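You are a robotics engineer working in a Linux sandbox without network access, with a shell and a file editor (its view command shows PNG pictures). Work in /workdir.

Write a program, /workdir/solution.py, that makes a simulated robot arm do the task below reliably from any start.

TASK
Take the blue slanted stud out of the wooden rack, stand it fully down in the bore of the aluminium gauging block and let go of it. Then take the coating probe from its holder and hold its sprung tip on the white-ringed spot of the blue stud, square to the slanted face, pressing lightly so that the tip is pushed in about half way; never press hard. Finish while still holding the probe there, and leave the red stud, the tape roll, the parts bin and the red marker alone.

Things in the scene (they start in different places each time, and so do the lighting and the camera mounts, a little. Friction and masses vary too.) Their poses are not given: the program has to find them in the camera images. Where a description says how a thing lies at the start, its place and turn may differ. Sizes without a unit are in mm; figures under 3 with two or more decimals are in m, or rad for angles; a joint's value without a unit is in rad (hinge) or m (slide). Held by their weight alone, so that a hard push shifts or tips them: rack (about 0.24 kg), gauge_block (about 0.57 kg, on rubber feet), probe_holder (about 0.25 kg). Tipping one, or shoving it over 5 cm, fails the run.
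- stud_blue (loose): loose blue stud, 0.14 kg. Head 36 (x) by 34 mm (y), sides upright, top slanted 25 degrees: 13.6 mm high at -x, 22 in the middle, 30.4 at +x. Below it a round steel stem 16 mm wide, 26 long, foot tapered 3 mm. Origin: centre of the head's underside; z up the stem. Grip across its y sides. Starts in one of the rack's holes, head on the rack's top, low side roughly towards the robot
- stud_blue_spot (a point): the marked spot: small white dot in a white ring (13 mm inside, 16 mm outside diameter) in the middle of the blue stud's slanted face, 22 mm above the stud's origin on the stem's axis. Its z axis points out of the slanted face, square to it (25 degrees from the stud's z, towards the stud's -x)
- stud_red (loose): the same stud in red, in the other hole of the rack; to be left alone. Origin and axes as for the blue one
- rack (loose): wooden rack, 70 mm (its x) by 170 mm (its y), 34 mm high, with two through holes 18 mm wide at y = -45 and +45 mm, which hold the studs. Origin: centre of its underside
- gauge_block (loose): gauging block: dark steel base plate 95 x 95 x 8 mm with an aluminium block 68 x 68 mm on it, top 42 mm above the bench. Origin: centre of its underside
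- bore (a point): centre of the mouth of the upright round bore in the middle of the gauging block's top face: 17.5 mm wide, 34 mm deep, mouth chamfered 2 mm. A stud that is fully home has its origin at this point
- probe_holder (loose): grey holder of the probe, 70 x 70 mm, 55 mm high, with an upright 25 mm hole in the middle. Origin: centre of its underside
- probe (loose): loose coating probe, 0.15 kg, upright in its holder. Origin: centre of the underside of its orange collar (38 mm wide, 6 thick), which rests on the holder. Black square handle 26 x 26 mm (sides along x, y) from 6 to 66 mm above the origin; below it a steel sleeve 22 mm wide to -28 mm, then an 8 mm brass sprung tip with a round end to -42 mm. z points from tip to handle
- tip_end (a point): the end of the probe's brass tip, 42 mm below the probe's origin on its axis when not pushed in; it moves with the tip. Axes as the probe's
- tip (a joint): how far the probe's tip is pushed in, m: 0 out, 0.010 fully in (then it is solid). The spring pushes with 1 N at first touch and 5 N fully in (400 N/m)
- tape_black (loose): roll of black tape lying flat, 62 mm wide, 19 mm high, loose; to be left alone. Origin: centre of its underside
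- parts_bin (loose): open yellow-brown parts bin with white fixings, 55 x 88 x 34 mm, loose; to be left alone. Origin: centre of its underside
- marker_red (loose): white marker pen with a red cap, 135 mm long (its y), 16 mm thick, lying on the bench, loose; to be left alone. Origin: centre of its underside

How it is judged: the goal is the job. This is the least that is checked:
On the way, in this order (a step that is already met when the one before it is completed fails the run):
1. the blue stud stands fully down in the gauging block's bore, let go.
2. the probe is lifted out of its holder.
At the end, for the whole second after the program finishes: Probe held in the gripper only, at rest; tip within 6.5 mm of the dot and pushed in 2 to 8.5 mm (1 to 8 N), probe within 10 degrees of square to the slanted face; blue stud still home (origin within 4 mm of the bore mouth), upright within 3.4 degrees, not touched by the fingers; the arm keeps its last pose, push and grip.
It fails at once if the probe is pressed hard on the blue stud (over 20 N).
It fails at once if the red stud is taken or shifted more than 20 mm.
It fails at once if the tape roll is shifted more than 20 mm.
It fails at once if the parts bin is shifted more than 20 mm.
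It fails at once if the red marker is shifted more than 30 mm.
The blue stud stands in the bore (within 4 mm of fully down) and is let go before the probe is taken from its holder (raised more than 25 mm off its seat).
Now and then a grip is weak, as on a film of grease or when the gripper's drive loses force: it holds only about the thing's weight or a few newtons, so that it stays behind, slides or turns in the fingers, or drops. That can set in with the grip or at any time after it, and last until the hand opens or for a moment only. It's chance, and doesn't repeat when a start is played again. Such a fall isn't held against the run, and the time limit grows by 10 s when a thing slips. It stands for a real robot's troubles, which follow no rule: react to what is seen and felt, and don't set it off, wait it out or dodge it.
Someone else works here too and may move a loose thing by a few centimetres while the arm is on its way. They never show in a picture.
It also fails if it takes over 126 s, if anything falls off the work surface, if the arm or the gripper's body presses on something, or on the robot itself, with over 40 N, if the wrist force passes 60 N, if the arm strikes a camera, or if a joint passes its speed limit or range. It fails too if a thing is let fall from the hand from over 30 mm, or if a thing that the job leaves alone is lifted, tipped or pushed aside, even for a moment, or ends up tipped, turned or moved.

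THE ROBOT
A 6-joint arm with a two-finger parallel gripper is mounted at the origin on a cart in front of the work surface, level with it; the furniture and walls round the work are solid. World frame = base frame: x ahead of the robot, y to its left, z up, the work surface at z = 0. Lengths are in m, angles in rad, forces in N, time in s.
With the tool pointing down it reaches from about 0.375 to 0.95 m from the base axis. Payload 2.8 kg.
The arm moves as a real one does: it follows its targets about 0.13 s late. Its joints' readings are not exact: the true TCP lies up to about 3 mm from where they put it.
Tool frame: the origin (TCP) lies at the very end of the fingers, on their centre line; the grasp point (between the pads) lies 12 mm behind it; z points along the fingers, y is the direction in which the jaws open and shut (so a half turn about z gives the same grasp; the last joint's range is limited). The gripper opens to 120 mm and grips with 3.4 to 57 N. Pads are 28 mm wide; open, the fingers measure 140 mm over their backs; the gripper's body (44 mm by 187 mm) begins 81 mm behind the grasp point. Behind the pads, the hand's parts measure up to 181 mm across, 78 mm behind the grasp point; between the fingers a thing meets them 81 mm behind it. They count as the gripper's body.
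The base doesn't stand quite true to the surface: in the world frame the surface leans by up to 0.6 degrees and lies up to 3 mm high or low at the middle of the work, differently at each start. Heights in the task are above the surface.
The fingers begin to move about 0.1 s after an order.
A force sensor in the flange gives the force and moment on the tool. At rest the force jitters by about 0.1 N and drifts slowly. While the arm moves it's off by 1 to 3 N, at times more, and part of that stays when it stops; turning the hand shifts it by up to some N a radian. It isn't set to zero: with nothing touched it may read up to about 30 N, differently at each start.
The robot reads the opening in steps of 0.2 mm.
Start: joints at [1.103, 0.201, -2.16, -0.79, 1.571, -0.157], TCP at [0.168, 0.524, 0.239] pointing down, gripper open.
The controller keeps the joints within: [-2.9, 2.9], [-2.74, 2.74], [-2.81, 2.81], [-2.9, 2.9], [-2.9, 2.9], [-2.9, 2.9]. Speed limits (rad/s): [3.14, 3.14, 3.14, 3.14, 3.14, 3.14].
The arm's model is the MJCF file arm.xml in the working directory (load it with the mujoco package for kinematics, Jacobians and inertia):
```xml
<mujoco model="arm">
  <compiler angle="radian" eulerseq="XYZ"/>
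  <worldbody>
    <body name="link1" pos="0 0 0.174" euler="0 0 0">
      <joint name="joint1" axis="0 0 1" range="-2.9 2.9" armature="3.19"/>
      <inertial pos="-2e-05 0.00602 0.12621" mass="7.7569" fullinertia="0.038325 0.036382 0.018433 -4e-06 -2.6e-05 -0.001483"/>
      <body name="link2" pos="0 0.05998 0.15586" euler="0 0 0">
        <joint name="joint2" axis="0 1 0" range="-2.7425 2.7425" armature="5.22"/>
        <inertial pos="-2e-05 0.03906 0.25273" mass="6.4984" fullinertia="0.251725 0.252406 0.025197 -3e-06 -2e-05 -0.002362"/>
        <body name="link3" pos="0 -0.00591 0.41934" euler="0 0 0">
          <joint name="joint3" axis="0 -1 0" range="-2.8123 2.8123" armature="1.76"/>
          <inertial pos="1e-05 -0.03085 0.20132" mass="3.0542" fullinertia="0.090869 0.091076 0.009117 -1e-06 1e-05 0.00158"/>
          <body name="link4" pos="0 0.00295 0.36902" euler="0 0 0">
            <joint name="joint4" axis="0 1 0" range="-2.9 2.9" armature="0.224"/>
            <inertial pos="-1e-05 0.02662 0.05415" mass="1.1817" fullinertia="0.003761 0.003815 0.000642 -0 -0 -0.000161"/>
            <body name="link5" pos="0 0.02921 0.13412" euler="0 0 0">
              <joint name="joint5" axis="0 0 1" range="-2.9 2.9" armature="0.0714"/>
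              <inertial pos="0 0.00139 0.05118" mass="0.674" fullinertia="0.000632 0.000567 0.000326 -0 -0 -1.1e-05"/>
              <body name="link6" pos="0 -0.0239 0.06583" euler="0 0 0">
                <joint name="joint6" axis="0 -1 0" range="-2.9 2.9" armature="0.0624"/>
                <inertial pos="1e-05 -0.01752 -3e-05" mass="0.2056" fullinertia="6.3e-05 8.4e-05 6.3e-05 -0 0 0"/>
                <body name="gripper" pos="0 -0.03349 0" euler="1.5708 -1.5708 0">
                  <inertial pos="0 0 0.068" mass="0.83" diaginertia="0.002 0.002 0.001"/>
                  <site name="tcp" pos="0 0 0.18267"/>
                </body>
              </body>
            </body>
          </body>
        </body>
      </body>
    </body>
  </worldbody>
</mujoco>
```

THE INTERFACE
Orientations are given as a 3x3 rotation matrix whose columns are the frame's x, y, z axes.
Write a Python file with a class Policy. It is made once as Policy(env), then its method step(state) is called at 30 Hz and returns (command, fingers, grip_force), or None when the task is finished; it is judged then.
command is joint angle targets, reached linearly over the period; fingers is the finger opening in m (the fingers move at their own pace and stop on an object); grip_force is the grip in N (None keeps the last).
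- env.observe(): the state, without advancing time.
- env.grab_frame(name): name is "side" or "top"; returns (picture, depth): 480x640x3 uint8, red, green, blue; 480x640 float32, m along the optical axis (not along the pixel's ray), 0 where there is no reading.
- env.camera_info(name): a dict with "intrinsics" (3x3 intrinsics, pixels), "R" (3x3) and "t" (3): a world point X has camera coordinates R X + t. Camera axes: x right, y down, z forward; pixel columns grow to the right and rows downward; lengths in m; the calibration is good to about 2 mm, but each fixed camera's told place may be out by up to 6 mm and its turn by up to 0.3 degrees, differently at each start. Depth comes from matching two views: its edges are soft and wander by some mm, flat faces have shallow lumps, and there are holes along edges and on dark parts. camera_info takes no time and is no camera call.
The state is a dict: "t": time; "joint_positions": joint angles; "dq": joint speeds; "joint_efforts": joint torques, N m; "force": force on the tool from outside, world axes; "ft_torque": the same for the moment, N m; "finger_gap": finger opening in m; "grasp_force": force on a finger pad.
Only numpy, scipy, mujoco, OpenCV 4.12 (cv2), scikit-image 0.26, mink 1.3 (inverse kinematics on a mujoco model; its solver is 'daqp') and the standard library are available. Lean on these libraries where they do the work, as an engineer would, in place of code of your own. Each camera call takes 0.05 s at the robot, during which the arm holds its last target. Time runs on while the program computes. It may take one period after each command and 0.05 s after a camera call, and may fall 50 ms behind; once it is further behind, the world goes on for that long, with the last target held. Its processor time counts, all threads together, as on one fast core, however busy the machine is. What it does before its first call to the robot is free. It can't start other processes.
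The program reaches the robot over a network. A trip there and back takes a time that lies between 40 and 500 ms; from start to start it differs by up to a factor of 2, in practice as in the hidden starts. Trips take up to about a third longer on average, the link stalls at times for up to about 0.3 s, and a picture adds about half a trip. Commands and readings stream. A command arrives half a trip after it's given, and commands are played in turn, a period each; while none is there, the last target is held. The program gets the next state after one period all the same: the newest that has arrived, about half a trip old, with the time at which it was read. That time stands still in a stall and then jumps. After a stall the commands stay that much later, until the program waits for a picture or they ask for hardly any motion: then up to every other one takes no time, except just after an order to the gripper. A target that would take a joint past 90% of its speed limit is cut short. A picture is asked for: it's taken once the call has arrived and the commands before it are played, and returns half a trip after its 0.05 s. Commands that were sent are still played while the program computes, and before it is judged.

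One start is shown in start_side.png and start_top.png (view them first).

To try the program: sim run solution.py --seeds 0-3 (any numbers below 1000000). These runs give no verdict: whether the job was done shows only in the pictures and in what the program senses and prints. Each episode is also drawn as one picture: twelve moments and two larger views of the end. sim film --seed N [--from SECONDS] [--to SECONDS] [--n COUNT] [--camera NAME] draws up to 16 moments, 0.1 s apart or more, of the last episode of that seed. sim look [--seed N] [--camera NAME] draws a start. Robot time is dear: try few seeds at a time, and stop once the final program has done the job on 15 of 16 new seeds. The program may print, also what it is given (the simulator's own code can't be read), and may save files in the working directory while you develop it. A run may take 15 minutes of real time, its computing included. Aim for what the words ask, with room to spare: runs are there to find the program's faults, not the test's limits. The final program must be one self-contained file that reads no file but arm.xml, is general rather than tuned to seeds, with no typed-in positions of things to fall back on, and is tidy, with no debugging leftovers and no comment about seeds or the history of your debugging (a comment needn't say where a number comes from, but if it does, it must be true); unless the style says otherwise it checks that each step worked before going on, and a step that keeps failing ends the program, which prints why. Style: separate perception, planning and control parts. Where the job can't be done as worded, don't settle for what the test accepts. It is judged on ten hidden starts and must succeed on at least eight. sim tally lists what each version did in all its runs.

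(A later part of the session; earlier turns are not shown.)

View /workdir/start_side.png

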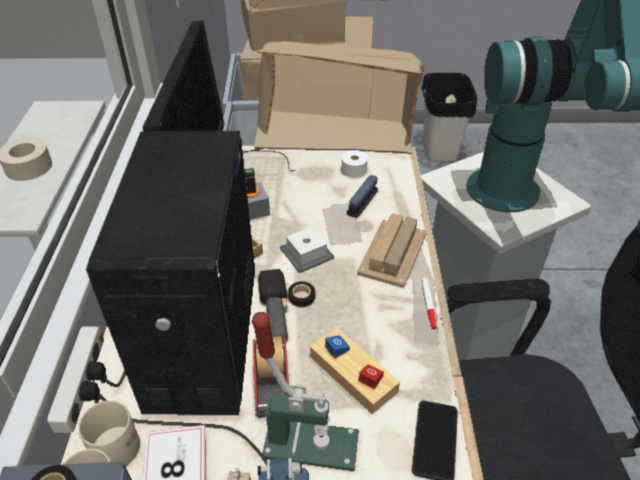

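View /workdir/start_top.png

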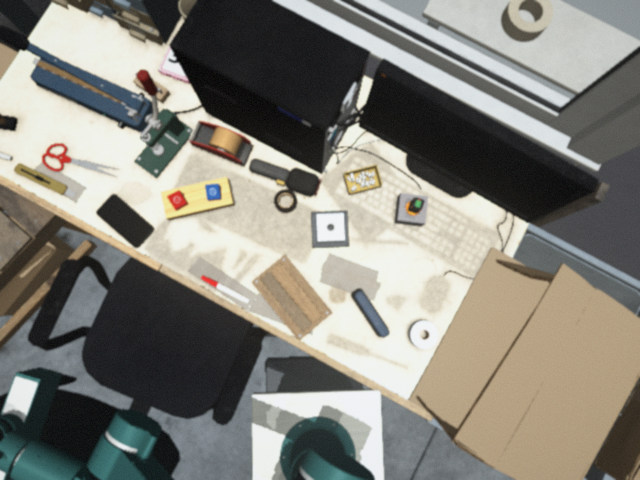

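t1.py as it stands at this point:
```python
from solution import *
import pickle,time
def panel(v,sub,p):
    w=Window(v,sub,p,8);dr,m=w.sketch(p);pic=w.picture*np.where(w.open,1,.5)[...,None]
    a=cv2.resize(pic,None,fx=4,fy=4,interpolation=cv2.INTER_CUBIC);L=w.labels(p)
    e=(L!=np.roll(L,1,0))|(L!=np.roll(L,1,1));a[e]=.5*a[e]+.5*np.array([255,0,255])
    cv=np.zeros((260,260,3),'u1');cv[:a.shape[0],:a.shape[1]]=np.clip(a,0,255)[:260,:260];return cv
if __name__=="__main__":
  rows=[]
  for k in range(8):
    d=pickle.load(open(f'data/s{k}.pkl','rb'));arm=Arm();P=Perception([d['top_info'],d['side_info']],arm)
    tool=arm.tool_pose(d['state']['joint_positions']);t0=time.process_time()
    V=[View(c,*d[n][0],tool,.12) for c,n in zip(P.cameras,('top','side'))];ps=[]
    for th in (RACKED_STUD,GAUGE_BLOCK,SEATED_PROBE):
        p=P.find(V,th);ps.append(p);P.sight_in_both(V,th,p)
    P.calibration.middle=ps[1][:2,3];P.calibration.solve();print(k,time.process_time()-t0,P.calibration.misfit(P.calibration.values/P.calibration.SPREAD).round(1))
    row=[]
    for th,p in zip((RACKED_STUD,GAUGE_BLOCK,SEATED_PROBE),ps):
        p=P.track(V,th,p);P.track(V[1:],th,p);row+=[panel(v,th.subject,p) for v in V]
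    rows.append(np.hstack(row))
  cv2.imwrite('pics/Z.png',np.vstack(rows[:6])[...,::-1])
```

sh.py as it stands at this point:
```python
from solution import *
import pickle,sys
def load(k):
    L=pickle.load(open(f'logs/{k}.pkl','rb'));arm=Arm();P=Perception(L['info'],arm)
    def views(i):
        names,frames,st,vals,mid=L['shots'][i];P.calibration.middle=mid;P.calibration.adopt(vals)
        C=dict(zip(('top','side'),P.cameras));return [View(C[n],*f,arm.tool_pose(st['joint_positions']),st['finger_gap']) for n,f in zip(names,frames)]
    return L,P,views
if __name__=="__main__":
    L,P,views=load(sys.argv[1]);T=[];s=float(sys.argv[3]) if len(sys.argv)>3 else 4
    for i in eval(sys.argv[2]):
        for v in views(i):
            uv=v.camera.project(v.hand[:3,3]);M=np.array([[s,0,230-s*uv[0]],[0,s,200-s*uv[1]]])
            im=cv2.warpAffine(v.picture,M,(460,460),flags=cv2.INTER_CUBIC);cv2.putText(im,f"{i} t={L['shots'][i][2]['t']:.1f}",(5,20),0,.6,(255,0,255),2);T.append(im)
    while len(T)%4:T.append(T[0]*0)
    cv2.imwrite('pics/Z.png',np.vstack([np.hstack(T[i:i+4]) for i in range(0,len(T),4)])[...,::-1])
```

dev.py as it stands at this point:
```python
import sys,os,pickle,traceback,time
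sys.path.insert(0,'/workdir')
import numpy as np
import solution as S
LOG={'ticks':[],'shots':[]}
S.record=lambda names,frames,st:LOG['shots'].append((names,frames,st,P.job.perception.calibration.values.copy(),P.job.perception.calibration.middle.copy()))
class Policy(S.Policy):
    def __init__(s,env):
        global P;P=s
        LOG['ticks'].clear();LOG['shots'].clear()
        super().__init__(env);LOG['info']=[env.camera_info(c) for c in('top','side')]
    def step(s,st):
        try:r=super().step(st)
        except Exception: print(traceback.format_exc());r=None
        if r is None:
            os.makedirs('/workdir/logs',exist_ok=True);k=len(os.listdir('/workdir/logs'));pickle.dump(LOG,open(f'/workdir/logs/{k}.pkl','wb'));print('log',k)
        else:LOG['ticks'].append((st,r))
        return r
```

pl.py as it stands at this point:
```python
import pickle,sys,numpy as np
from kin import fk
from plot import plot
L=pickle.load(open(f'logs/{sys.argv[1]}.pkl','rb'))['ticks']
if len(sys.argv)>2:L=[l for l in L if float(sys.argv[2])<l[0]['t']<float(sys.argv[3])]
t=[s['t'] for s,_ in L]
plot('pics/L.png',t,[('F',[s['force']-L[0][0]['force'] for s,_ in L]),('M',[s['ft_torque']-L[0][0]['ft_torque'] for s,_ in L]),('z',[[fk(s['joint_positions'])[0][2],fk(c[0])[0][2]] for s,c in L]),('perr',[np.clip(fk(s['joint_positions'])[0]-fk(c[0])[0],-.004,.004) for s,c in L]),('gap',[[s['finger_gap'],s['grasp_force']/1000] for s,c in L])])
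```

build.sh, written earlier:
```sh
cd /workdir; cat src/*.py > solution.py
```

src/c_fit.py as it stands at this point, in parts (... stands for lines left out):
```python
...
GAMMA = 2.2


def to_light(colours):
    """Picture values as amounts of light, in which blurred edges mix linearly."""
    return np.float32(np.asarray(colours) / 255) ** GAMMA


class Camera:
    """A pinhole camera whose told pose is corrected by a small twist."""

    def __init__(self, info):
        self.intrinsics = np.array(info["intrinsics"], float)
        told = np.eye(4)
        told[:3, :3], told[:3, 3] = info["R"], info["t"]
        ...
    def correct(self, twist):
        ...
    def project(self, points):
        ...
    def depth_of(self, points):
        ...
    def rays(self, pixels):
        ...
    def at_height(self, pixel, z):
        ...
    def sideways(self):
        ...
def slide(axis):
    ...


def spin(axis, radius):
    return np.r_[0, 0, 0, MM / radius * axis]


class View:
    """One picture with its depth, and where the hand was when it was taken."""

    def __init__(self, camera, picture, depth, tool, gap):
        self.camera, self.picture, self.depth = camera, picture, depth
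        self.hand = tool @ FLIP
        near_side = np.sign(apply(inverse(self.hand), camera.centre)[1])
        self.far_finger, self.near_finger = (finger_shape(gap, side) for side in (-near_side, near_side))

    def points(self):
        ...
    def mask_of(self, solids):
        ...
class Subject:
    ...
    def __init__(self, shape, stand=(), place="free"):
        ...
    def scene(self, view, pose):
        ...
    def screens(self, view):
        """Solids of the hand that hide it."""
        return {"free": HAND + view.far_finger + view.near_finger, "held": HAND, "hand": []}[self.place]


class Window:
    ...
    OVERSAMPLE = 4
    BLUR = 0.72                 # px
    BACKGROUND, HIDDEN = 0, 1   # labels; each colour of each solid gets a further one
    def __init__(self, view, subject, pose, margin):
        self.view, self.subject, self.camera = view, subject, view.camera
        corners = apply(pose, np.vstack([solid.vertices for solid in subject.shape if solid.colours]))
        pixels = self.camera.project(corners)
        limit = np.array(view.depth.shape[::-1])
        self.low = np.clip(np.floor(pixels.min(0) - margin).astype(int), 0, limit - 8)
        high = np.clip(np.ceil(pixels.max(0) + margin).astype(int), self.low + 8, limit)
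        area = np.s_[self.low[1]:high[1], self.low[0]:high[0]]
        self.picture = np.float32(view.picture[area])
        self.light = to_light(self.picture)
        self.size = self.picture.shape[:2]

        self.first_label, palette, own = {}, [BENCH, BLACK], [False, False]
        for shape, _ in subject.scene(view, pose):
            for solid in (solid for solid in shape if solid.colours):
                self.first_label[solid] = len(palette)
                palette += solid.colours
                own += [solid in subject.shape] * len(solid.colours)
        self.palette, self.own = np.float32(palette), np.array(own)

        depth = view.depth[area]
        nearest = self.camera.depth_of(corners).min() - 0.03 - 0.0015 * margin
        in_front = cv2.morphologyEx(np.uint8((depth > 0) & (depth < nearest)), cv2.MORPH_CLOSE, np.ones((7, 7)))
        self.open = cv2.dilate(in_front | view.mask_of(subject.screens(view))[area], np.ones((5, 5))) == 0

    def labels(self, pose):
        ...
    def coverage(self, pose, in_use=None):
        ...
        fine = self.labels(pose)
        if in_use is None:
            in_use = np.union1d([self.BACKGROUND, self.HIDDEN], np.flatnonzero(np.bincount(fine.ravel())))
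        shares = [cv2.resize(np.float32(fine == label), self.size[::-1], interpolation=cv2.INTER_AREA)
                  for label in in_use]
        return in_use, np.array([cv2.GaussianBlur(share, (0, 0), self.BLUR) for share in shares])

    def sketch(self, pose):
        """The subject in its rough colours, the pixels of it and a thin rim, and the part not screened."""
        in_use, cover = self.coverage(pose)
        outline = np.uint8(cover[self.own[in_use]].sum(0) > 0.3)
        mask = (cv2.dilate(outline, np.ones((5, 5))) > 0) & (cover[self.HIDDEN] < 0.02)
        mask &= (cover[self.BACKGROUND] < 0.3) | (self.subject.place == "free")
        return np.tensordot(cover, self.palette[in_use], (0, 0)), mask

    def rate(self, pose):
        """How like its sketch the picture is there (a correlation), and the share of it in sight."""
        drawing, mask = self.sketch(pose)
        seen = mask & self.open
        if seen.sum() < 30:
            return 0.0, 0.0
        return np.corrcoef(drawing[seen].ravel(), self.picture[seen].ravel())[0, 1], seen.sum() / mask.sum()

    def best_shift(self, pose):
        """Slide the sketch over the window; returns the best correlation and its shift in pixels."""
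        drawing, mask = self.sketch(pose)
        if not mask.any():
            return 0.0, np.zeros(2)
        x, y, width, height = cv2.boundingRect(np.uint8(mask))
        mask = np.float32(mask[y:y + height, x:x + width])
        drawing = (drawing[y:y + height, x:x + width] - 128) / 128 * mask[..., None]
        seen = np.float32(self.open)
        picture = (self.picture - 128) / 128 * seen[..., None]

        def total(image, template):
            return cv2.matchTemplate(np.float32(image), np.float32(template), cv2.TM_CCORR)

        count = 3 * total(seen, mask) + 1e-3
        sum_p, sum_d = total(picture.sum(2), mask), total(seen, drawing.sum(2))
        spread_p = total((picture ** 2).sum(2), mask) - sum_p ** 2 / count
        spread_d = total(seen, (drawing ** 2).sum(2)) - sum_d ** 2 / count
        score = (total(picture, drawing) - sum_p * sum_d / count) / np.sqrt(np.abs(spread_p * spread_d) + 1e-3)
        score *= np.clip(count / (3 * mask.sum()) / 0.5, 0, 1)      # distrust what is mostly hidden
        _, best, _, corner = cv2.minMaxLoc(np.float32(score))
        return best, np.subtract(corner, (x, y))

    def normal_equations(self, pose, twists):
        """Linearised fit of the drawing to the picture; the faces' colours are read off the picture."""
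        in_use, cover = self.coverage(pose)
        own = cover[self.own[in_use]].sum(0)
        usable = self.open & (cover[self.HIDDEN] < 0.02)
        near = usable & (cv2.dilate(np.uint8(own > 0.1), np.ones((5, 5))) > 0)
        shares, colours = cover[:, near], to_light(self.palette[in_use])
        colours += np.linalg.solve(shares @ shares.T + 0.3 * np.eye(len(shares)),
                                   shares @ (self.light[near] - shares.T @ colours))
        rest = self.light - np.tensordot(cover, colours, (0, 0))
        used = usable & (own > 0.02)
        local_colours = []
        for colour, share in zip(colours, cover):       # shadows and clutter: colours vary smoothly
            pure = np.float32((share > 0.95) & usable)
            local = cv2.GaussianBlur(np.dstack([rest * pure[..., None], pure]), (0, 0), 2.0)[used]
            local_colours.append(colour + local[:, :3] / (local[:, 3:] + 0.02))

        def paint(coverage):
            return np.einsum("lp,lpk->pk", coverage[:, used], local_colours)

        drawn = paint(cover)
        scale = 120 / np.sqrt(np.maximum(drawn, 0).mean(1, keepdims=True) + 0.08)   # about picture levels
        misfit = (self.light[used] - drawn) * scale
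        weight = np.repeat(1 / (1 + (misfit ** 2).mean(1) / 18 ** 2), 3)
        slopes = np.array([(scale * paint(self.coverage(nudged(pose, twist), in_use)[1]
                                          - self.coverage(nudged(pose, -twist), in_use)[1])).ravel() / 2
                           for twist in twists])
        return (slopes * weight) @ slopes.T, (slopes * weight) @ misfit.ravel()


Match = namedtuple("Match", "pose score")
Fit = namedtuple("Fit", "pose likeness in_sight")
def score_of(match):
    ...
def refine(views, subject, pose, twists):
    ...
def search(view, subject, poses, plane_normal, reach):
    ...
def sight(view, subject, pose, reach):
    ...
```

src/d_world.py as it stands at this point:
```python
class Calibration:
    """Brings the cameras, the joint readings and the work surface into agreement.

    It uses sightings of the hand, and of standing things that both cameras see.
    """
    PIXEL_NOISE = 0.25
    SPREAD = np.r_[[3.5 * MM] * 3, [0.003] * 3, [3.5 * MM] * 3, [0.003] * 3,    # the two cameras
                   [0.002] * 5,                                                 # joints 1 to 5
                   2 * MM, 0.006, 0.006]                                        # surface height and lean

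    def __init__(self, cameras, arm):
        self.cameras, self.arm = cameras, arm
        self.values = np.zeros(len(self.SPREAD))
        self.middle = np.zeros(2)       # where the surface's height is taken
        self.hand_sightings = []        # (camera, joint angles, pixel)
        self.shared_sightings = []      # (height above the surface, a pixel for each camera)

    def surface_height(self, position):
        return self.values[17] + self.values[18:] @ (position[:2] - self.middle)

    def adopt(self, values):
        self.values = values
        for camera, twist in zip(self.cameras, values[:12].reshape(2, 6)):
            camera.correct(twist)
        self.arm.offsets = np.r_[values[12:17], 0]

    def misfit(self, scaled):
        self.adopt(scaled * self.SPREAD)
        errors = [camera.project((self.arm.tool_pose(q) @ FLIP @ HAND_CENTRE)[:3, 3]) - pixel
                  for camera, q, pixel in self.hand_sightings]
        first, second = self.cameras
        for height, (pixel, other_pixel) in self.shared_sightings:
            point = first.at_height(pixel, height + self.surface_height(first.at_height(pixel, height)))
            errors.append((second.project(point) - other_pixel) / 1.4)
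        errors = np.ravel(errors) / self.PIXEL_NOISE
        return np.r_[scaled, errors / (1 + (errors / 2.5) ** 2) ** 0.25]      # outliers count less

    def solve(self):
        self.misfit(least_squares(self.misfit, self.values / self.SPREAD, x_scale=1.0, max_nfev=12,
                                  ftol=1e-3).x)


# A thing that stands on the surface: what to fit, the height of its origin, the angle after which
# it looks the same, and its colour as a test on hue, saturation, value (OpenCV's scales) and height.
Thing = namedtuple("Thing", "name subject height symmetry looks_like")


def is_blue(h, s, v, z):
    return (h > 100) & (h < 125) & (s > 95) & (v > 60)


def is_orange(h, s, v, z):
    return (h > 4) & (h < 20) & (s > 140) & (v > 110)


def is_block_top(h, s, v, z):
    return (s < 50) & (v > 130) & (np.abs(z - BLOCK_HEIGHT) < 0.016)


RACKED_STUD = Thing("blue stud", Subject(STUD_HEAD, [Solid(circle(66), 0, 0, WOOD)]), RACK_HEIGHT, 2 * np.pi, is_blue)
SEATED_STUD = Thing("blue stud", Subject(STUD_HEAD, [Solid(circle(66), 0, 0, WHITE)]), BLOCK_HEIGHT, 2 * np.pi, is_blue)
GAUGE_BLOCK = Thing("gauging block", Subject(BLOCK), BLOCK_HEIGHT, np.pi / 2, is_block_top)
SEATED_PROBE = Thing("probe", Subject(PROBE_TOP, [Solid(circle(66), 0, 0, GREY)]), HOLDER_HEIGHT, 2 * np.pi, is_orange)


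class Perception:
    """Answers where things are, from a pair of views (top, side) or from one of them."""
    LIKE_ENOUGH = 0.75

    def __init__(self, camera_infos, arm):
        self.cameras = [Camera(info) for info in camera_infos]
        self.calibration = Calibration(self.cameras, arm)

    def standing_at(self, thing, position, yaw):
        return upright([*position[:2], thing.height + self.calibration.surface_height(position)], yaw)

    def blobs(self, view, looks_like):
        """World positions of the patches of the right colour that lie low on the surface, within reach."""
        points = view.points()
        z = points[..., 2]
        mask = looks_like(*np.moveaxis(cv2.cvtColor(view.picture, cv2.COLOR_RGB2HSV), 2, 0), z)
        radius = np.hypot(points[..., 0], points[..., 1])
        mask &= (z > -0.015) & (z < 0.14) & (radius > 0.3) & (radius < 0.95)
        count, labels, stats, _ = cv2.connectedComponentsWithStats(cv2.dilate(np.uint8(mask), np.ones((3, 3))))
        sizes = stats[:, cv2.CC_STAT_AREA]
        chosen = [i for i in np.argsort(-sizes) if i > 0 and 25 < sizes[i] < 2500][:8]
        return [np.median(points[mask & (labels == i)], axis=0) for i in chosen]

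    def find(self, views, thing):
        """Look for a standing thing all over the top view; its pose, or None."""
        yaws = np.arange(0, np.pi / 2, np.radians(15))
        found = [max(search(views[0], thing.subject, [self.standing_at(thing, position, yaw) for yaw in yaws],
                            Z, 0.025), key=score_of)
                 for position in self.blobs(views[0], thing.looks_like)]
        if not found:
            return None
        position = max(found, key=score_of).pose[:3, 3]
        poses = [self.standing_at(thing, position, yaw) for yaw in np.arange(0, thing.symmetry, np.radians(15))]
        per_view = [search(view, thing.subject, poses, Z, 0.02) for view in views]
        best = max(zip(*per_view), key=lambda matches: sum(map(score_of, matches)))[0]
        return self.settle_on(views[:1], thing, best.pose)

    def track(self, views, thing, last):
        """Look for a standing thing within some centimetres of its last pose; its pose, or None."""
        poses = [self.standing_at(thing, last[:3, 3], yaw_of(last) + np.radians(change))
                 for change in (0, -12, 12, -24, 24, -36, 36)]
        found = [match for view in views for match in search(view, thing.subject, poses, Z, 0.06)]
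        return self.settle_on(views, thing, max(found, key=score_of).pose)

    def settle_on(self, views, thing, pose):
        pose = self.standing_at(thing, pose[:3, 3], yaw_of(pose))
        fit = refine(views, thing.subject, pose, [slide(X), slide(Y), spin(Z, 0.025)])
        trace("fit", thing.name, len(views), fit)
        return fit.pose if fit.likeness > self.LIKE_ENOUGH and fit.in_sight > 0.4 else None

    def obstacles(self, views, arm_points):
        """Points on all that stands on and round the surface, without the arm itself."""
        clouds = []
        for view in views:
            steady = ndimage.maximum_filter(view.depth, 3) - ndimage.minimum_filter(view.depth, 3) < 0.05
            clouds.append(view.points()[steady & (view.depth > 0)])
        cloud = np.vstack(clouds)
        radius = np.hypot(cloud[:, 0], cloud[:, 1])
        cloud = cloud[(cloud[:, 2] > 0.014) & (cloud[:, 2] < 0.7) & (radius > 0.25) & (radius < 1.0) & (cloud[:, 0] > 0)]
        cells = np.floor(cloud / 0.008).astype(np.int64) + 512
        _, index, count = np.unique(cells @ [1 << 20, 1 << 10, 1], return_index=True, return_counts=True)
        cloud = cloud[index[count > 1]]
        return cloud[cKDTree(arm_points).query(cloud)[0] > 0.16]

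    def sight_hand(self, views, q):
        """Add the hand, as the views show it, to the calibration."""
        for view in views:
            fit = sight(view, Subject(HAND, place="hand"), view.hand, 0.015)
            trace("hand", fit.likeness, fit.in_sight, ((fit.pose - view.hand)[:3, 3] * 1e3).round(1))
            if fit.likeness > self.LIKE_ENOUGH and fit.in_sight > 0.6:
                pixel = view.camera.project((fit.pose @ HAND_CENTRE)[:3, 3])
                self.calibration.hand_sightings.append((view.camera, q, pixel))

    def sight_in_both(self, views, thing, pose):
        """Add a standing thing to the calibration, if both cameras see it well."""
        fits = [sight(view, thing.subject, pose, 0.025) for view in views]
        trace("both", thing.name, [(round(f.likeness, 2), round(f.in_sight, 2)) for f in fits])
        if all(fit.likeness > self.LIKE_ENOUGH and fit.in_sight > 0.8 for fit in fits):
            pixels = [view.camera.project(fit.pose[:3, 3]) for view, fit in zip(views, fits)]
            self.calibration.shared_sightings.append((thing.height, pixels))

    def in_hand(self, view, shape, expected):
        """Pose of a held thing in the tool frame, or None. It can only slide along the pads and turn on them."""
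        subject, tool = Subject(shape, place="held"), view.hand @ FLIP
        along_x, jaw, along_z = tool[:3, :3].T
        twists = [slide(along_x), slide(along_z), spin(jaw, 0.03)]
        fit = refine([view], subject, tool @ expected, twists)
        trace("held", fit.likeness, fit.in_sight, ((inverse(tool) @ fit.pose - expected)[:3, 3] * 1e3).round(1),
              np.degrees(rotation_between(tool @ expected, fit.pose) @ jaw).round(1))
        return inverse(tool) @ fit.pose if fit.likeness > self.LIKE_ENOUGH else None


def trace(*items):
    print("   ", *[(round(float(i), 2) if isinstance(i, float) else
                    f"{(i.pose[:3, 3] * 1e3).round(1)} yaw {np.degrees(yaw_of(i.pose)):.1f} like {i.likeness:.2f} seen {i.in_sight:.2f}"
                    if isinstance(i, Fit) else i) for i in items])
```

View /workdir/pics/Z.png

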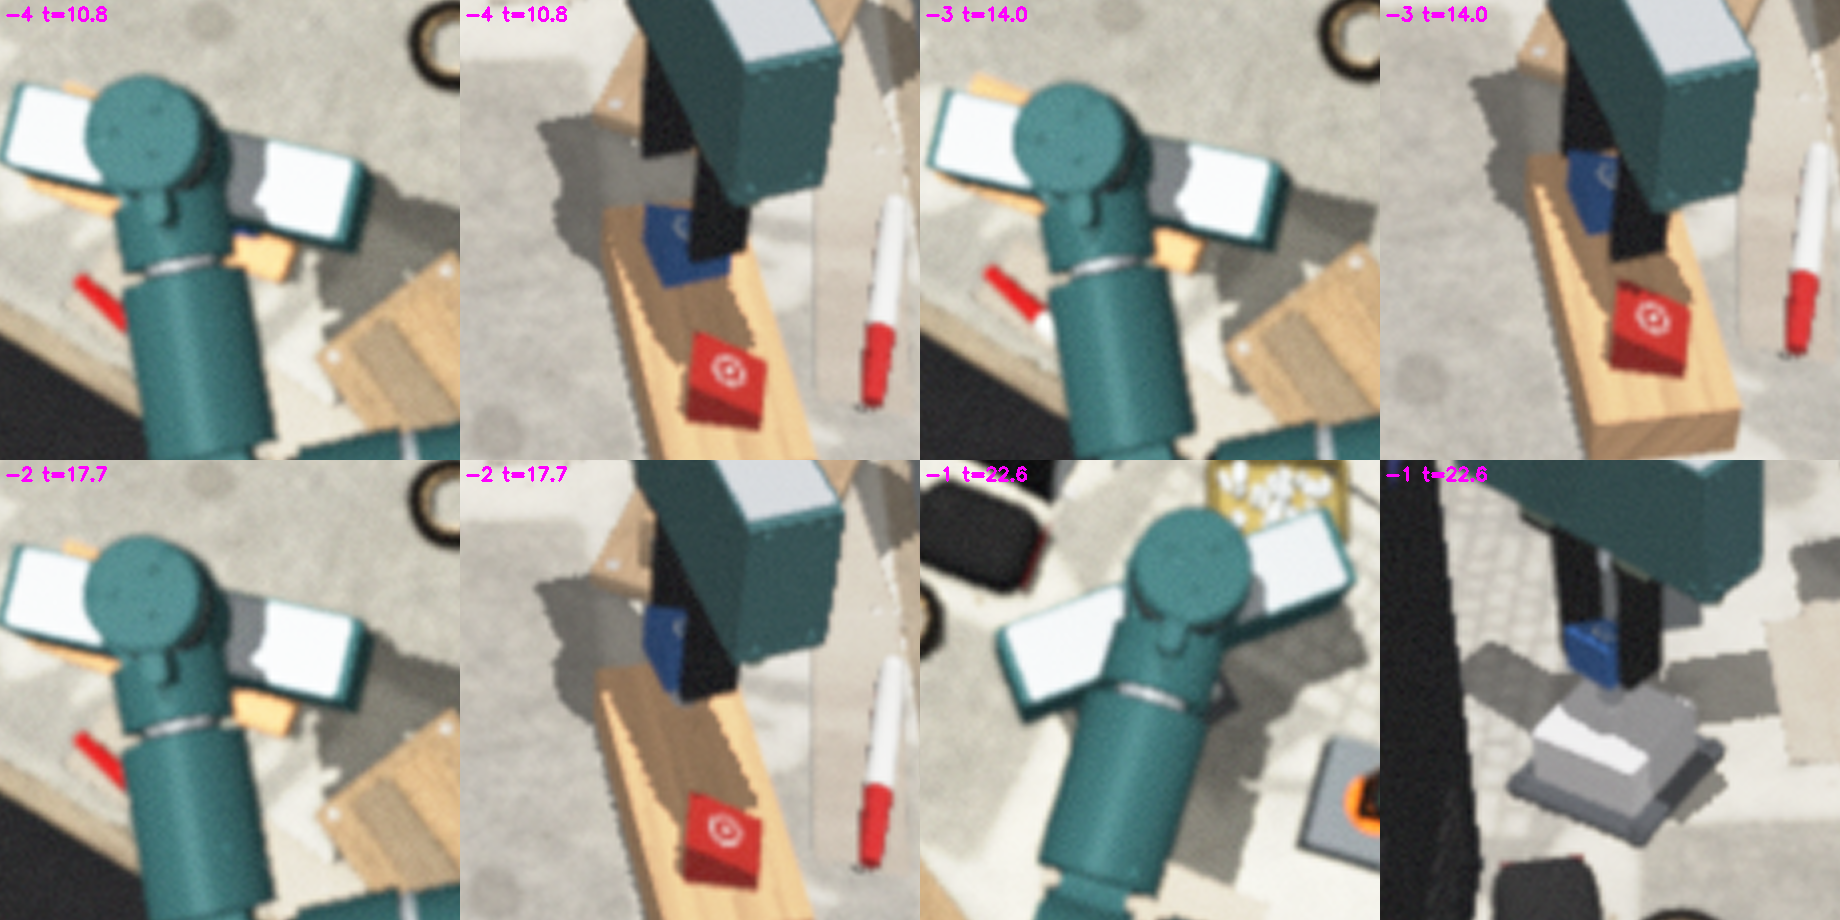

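```bash
cd /workdir; python - <<'E'
s=open('src/c_fit.py').read()
a=s.index('    def sketch(self');b=s.index('    def normal_equations')
s=s[:a]+'''    def sketch(self, pose):
        """Features of the subject drawn in its rough colours, and the pixels where they count."""
        in_use, cover = self.coverage(pose)
        outline = np.uint8(cover[self.own[in_use]].sum(0) > 0.3)
        mask = cv2.dilate(outline, np.ones((3, 3))) & (cv2.dilate(cover[self.HIDDEN], np.ones((3, 3))) < 0.02)
        return features_of(np.tensordot(cover, self.palette[in_use], (0, 0))), mask > 0

    def rate(self, pose):
        """How like its sketch the picture is there (a cosine), and the share of the subject in sight."""
        sketch, mask = self.sketch(pose)
        seen = mask & self.open
        if seen.sum() < 30:
            return 0.0, 0.0
        drawn, shown = sketch[seen].ravel(), self.features[seen].ravel()
        return drawn @ shown / np.sqrt((drawn @ drawn) * (shown @ shown) + 1e-6), seen.sum() / mask.sum()

    def best_shift(self, pose):
        """Slide the sketch over the window; returns the best likeness and its shift in pixels."""
        sketch, mask = self.sketch(pose)
        if not mask.any():
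            return 0.0, np.zeros(2)
        x, y, width, height = cv2.boundingRect(np.uint8(mask))
        mask = mask[y:y + height, x:x + width]
        drawn = sketch[y:y + height, x:x + width] * mask[..., None]
        shown = self.features * self.open[..., None]

        def total(image, template):
            return cv2.matchTemplate(np.float32(image), np.float32(template), cv2.TM_CCORR)

        energy = total((shown ** 2).sum(2), mask) * total(self.open, (drawn ** 2).sum(2))
        score = total(shown, drawn) / np.sqrt(np.abs(energy) + 1.0)
        score *= np.clip(total(self.open, mask) / mask.sum() / 0.5, 0, 1)       # distrust what is mostly hidden
        _, best, _, corner = cv2.minMaxLoc(np.float32(score))
        return best, np.subtract(corner, (x, y))

'''+s[b:]
s=s.replace('''class Camera:''','''def features_of(picture):
    """Per pixel, the direction of its edge and its tint: a shadow changes neither much."""
    logs = np.log(np.float32(picture) + 25)
    across, down = (cv2.Sobel(logs, cv2.CV_32F, *order, scale=1 / 8) for order in ((1, 0), (0, 1)))
    xx, yy, xy = (across ** 2).mean(2), (down ** 2).mean(2), (across * down).mean(2)
    strength = xx + yy + 0.04 ** 2
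    return np.dstack([(xx - yy) / strength, 2 * xy / strength, 1.3 * (logs[..., ::2] - logs[..., 1:2])])


class Camera:''')
s=s.replace('''        self.picture = np.float32(view.picture[area])
        self.light = to_light(self.picture)
''','''        self.picture = view.picture[area]
        self.light, self.features = to_light(self.picture), features_of(self.picture)
''')
s=s.replace("def __init__(self, camera, picture, depth, tool, gap):\n","def __init__(self, camera, picture, depth, tool, gap, load=()):\n").replace('''        self.hand = tool @ FLIP
''','''        self.hand, self.load = tool @ FLIP, list(load)
''').replace('''and where the hand was when it was taken."""''','''and where the hand and its load (solids in its frame) were."""''')
s=s.replace('''        return {"free": HAND + view.far_finger + view.near_finger, "held": HAND, "hand": []}[self.place]''','''        whole_hand = HAND + view.far_finger + view.near_finger + view.load
        return {"free": whole_hand, "held": HAND, "hand": view.load}[self.place]''')
open('src/c_fit.py','w').write(s)
E
sed -i 's/LIKE_ENOUGH = 0.75/LIKE_ENOUGH = 0.55/' src/d_world.py; sh build.sh; python t1.py | grep -v '^ *[0-]' | cut -c1-130| awk 'NR%12<=6 || 1' | head -64
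cat > t2.py <<'E'
from sh import *
from t1 import panel
L,P,views=load(1);T=[]
stud=upright([.5139,.201,.0348],np.radians(-12.3));blk=upright([.5833,-.086,.0426],np.radians(31.6))
for i in range(1,len(L['shots'])):
    V=views(i);print(i);P.sight_hand(V,0)
    for th,p in((RACKED_STUD,stud),(GAUGE_BLOCK,blk)):
        P.settle_on(V[1:],th,p);P.track(V,th,p)
E
python t2.py
```

```text
    fit blue stud 1 [520.4 201.7  34. ] yaw -13.3 like 0.89 seen 1.00
    both blue stud [(np.float64(0.89), np.float64(1.0)), (np.float64(0.85), np.float64(1.0))]
    fit gauging block 1 [590.1 -86.5  42. ] yaw 31.2 like 0.91 seen 1.00
    both gauging block [(np.float64(0.91), np.float64(1.0)), (np.float64(0.83), np.float64(1.0))]
    fit probe 1 [ 506.4 -226.9   55. ] yaw -12.3 like 0.90 seen 1.00
    both probe [(np.float64(0.91), np.float64(1.0)), (np.float64(0.84), np.float64(1.0))]
    fit blue stud 2 [516.  201.7  34.9] yaw -12.7 like 0.87 seen 1.00
    fit blue stud 1 [516.  201.5  34.9] yaw -11.9 like 0.86 seen 1.00
    fit gauging block 2 [585.5 -85.8  42. ] yaw 31.5 like 0.87 seen 1.00
    fit gauging block 1 [585.4 -85.   42. ] yaw 32.0 like 0.84 seen 1.00
    fit probe 2 [ 502.5 -226.3   54.7] yaw -13.7 like 0.87 seen 1.00
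    fit probe 1 [ 502.5 -226.7   54.7] yaw -14.2 like 0.84 seen 1.00
    fit blue stud 1 [589.  200.7  34. ] yaw -17.2 like 0.86 seen 1.00
    both blue stud [(np.float64(0.86), np.float64(1.0)), (np.float64(0.85), np.float64(1.0))]
    fit gauging block 1 [ 533. -126.   42.] yaw -5.4 like 0.90 seen 1.00
    both gauging block [(np.float64(0.9), np.float64(1.0)), (np.float64(0.83), np.float64(1.0))]
    fit probe 1 [ 550.1 -348.    55. ] yaw 13.1 like 0.89 seen 1.00
    both probe [(np.float64(0.89), np.float64(1.0)), (np.float64(0.75), np.float64(0.85))]
1 0.7795365209999998 [ 0.4 -0.3  0.2 -0.3 -0.5 -0.5 -0.4  0.3 -0.3  0.7  0.1  0.  -0.   0.
    fit blue stud 2 [593.1 198.6  32.8] yaw -17.0 like 0.86 seen 1.00
    fit blue stud 1 [593.1 198.6  32.8] yaw -17.2 like 0.85 seen 1.00
    fit gauging block 2 [ 535.7 -128.6   42.1] yaw -5.5 like 0.86 seen 1.00
    fit gauging block 1 [ 535.4 -129.3   42.1] yaw -5.4 like 0.83 seen 1.00
    fit probe 2 [ 552.9 -350.5   56. ] yaw 10.8 like 0.83 seen 1.00
    fit probe 1 [ 552.6 -350.1   56. ] yaw 1.1 like 0.76 seen 0.86
    fit blue stud 1 [658.7 221.5  34. ] yaw -18.0 like 0.84 seen 1.00
    both blue stud [(np.float64(0.84), np.float64(1.0)), (np.float64(0.86), np.float64(1.0))]
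    fit gauging block 1 [ 526.8 -175.6   42. ] yaw 58.2 like 0.92 seen 1.00
    both gauging block [(np.float64(0.92), np.float64(1.0)), (np.float64(0.84), np.float64(1.0))]
    fit probe 1 [ 502.6 -313.1   55. ] yaw -0.5 like 0.85 seen 1.00
    both probe [(np.float64(0.85), np.float64(1.0)), (np.float64(0.8), np.float64(1.0))]
2 0.7759576889999997 [ 0.2  0.1 -0.4  0.1 -0.2 -0.1 -0.2 -0.1  0.9 -1.3  0.7 -0.  -0.   0.
    fit blue stud 2 [659.6 221.5  35.8] yaw -19.0 like 0.84 seen 1.00
    fit blue stud 1 [659.5 221.3  35.8] yaw -18.8 like 0.86 seen 1.00
    fit gauging block 2 [ 528.4 -174.7   41.5] yaw 58.2 like 0.89 seen 1.00
    fit gauging block 1 [ 528.3 -174.7   41.5] yaw 58.5 like 0.85 seen 1.00
    fit probe 2 [ 504.1 -312.1   53.7] yaw -0.4 like 0.82 seen 1.00
    fit probe 1 [ 504.2 -311.8   53.7] yaw -0.8 like 0.80 seen 1.00
    fit blue stud 1 [587.7 214.5  34. ] yaw 7.4 like 0.86 seen 1.00
    both blue stud [(np.float64(0.86), np.float64(1.0)), (np.float64(0.87), np.float64(1.0))]
    fit gauging block 1 [ 522.5 -160.9   42. ] yaw -5.8 like 0.93 seen 1.00
    both gauging block [(np.float64(0.93), np.float64(1.0)), (np.float64(0.8), np.float64(1.0))]
    fit probe 1 [ 553.6 -321.    55. ] yaw -0.5 like 0.87 seen 1.00
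    both probe [(np.float64(0.87), np.float64(1.0)), (np.float64(0.77), np.float64(1.0))]
3 0.7419173560000001 [ 0.   0.3  0.1  0.4 -0.1 -0.6 -0.  -0.2  0.1  0.1  0.   0.7  0.   0.
    fit blue stud 2 [589.2 216.9  31.8] yaw 7.7 like 0.87 seen 1.00
    fit blue stud 1 [589.3 217.   31.8] yaw 7.8 like 0.87 seen 1.00
    fit gauging block 2 [ 522.6 -158.9   41.8] yaw -6.0 like 0.86 seen 1.00
    fit gauging block 1 [ 522.4 -158.8   41.8] yaw -6.2 like 0.80 seen 1.00
    fit probe 2 [ 553.4 -319.    55.6] yaw -3.8 like 0.84 seen 1.00
    fit probe 1 [ 553.2 -319.1   55.6] yaw -5.1 like 0.81 seen 1.00
    fit blue stud 1 [506.7 247.7  34. ] yaw -28.3 like 0.91 seen 1.00
    both blue stud [(np.float64(0.92), np.float64(1.0)), (np.float64(0.83), np.float64(1.0))]
    fit gauging block 1 [ 579.1 -110.    42. ] yaw 77.4 like 0.92 seen 1.00
    both gauging block [(np.float64(0.92), np.float64(1.0)), (np.float64(0.85), np.float64(1.0))]
    fit probe 1 [ 533.7 -345.5   55. ] yaw 8.3 like 0.90 seen 1.00
    both probe [(np.float64(0.9), np.float64(1.0)), (np.float64(0.76), np.float64(1.0))]
4 0.7440374359999993 [ 0.4 -0.1  0.3 -0.2 -0.5  0.6 -0.4  0.1 -0.2  0.1  0.1 -0.9  0.  -0.
    fit blue stud 2 [509.3 247.   34.9] yaw -28.1 like 0.87 seen 1.00
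    fit blue stud 1 [509.3 246.9  34.9] yaw -28.0 like 0.83 seen 1.00
    fit gauging block 2 [ 583.4 -110.7   41.9] yaw 77.5 like 0.89 seen 1.00
    fit gauging block 1 [ 583.7 -110.3   41.9] yaw 77.6 like 0.85 seen 1.00
    fit probe 2 [ 537.9 -346.8   54.4] yaw 7.6 like 0.83 seen 1.00
    fit probe 1 [ 537.7 -347.1   54.4] yaw 2.9 like 0.80 seen 1.00
1
    hand 0.81 0.96 [2.5 0.9 0.4]
    hand 0.82 1.0 [ 1.5 -0.5 -0.2]
    fit blue stud 1 [516.1 201.4  34.9] yaw -11.5 like 0.85 seen 1.00
    fit blue stud 2 [516.1 202.   34.9] yaw -12.4 like 0.88 seen 1.00
    fit gauging block 1 [585.3 -85.   42. ] yaw 32.1 like 0.84 seen 1.00
    fit gauging block 2 [585.7 -85.7  42. ] yaw 31.4 like 0.87 seen 1.00
2
    hand 0.8 1.0 [0.1 0.3 0. ]
    hand 0.88 1.0 [ 0.2  0.4 -0.4]
    fit blue stud 1 [513.7 200.9  34.2] yaw -11.7 like 0.86 seen 1.00
    fit blue stud 2 [513.8 201.1  34.2] yaw -12.3 like 0.87 seen 1.00
    fit gauging block 1 [583.2 -85.5  41.6] yaw 32.0 like 0.84 seen 1.00
    fit gauging block 2 [583.3 -86.1  41.6] yaw 31.5 like 0.87 seen 1.00
3
    hand 0.82 0.98 [ 0.2 -0.5  0. ]
    hand 0.87 1.0 [ 0.2  0.1 -0.2]
    fit blue stud 1 [512.8 200.8  34.7] yaw -12.7 like 0.87 seen 0.54
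    fit blue stud 2 [512.7 200.9  34.7] yaw -12.6 like 0.87 seen 0.54
    fit gauging block 1 [583.1 -85.7  42. ] yaw 32.0 like 0.84 seen 1.00
    fit gauging block 2 [583.3 -86.1  42. ] yaw 31.5 like 0.87 seen 1.00
4
    hand 0.83 0.98 [-0.2 -0.2 -0. ]
    hand 0.88 1.0 [-0.   0.2 -0.2]
    fit blue stud 1 [512.5 200.1  35.1] yaw -13.2 like 0.90 seen 0.27
    fit blue stud 2 [512.5 200.1  35.1] yaw -13.2 like 0.90 seen 0.27
    fit gauging block 1 [583.1 -85.5  42.4] yaw 32.0 like 0.84 seen 1.00
    fit gauging block 2 [583.3 -86.   42.4] yaw 31.5 like 0.87 seen 1.00
5
    hand 0.83 0.99 [-0.  -0.2 -0. ]
    hand 0.87 1.0 [ 0. -0. -0.]
    fit blue stud 1 [507.7 193.9  35.3] yaw -37.4 like 0.01 seen 0.44
    fit blue stud 2 [459.  197.2  35.3] yaw -33.3 like 0.27 seen 0.36
    fit gauging block 1 [583.2 -85.4  42.5] yaw 32.0 like 0.84 seen 1.00
    fit gauging block 2 [583.4 -86.   42.5] yaw 31.6 like 0.87 seen 1.00
6
    hand 0.85 0.88 [-1.2 -1.  -0.2]
    hand 0.86 1.0 [-0.3  0.3 -0.1]
    fit blue stud 1 [517.4 194.1  35.3] yaw 3.1 like -0.21 seen 1.00
    fit blue stud 2 [458.5 201.   35.4] yaw -32.0 like 0.15 seen 1.00
    fit gauging block 1 [583.6 -85.1  42.6] yaw 31.9 like 0.63 seen 0.95
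    fit gauging block 2 [583.6 -85.1  42.6] yaw 31.9 like 0.63 seen 0.95
```

```bash
cd /workdir; sim run dev.py --seeds 0 | grep -v -e ' cal ' -e both -e route| tail -42; python pl.py 2 21 70; python sh.py 2 "range(-6,0)"
```

View /workdir/pics/L.png

View /workdir/pics/Z.png

```text
        fit gauging block 2 [583.4 -85.7  42.8] yaw 31.6 like 0.87 seen 1.00
        held 0.85 0.97 [ 0.4 -0.  -0.4] 1.0
        choose 30.0 0.0 5
        hand 0.85 0.89 [-1.1 -0.7 -0.2]
        hand 0.86 1.0 [-0.3  0.3 -0.1]
        fit gauging block 2 [584.4 -85.   43.2] yaw 32.0 like 0.63 seen 0.96
        held 0.81 1.0 [-0.6 -0.  -0.9] -4.4
        choose 30.0 0.0 5
        touch 8.77 of 12.0 [-4.   0.3  8. ]
        touch 0.0 of 7.0 [-5.  -2.2  4.4]
        felt [584.1 -85.7  46.3]
        hand 0.86 0.96 [-0.1 -0.  -0. ]
        hand 0.87 1.0 [ 0.1  0.1 -0.2]
        fit blue stud 2 [583.4 -85.9  43.3] yaw 22.1 like 0.86 seen 1.00
        fit gauging block 2 [584.4 -86.2  43.3] yaw 32.0 like 0.68 seen 1.00
        fit probe 2 [ 501.6 -226.3   56.3] yaw -11.8 like 0.83 seen 1.00
        hand 0.92 0.95 [-0.1  0.2 -0. ]
        hand 0.88 1.0 [ 0.2 -0.  -0.1]
        fit probe 2 [ 501.7 -226.3   56.4] yaw -12.2 like 0.86 seen 1.00
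        choose 30.0 0.06 15
        hand 0.9 0.95 [-0.3 -0.2 -0. ]
        hand 0.87 1.0 [ 0.1  0.  -0.1]
        fit probe 2 [ 501.5 -225.    56.5] yaw -20.2 like 0.80 seen 0.75
        choose 30.0 0.11 15
        closed 27.82 24.98
        hand 0.92 0.94 [-0.3  0.1 -0. ]
        hand 0.87 1.0 [ 0.2  0.4 -0.4]
        fit blue stud 2 [583.4 -86.   43.5] yaw 21.5 like 0.86 seen 1.00
        held 0.78 0.85 [ 0.7 -0.  -1.4] -0.6
        choose 30.0 0.36 21
        hand 0.82 0.87 [ 0.1 -0.2  0. ]
        hand 0.84 1.0 [ 0.5 -0.1 -0.2]
        fit blue stud 2 [583.8 -87.2  43.5] yaw 22.2 like 0.84 seen 1.00
        held 0.68 1.0 [ 0.8 -0.  -0.6] 0.7
        choose 30.0 0.36 19
        press [0.86693585 0.36619454 2.95018924]
        hand 0.8 0.86 [-0.1 -0.1 -0. ]
        hand 0.84 1.0 [ 0.3  0.  -0.2]
        held 0.56 1.0 [ 1.3  0.  -0.6] 2.5
    log 2
seed 0 drawn, picture: /workdir/pics/film_12_0.png
1 run
```

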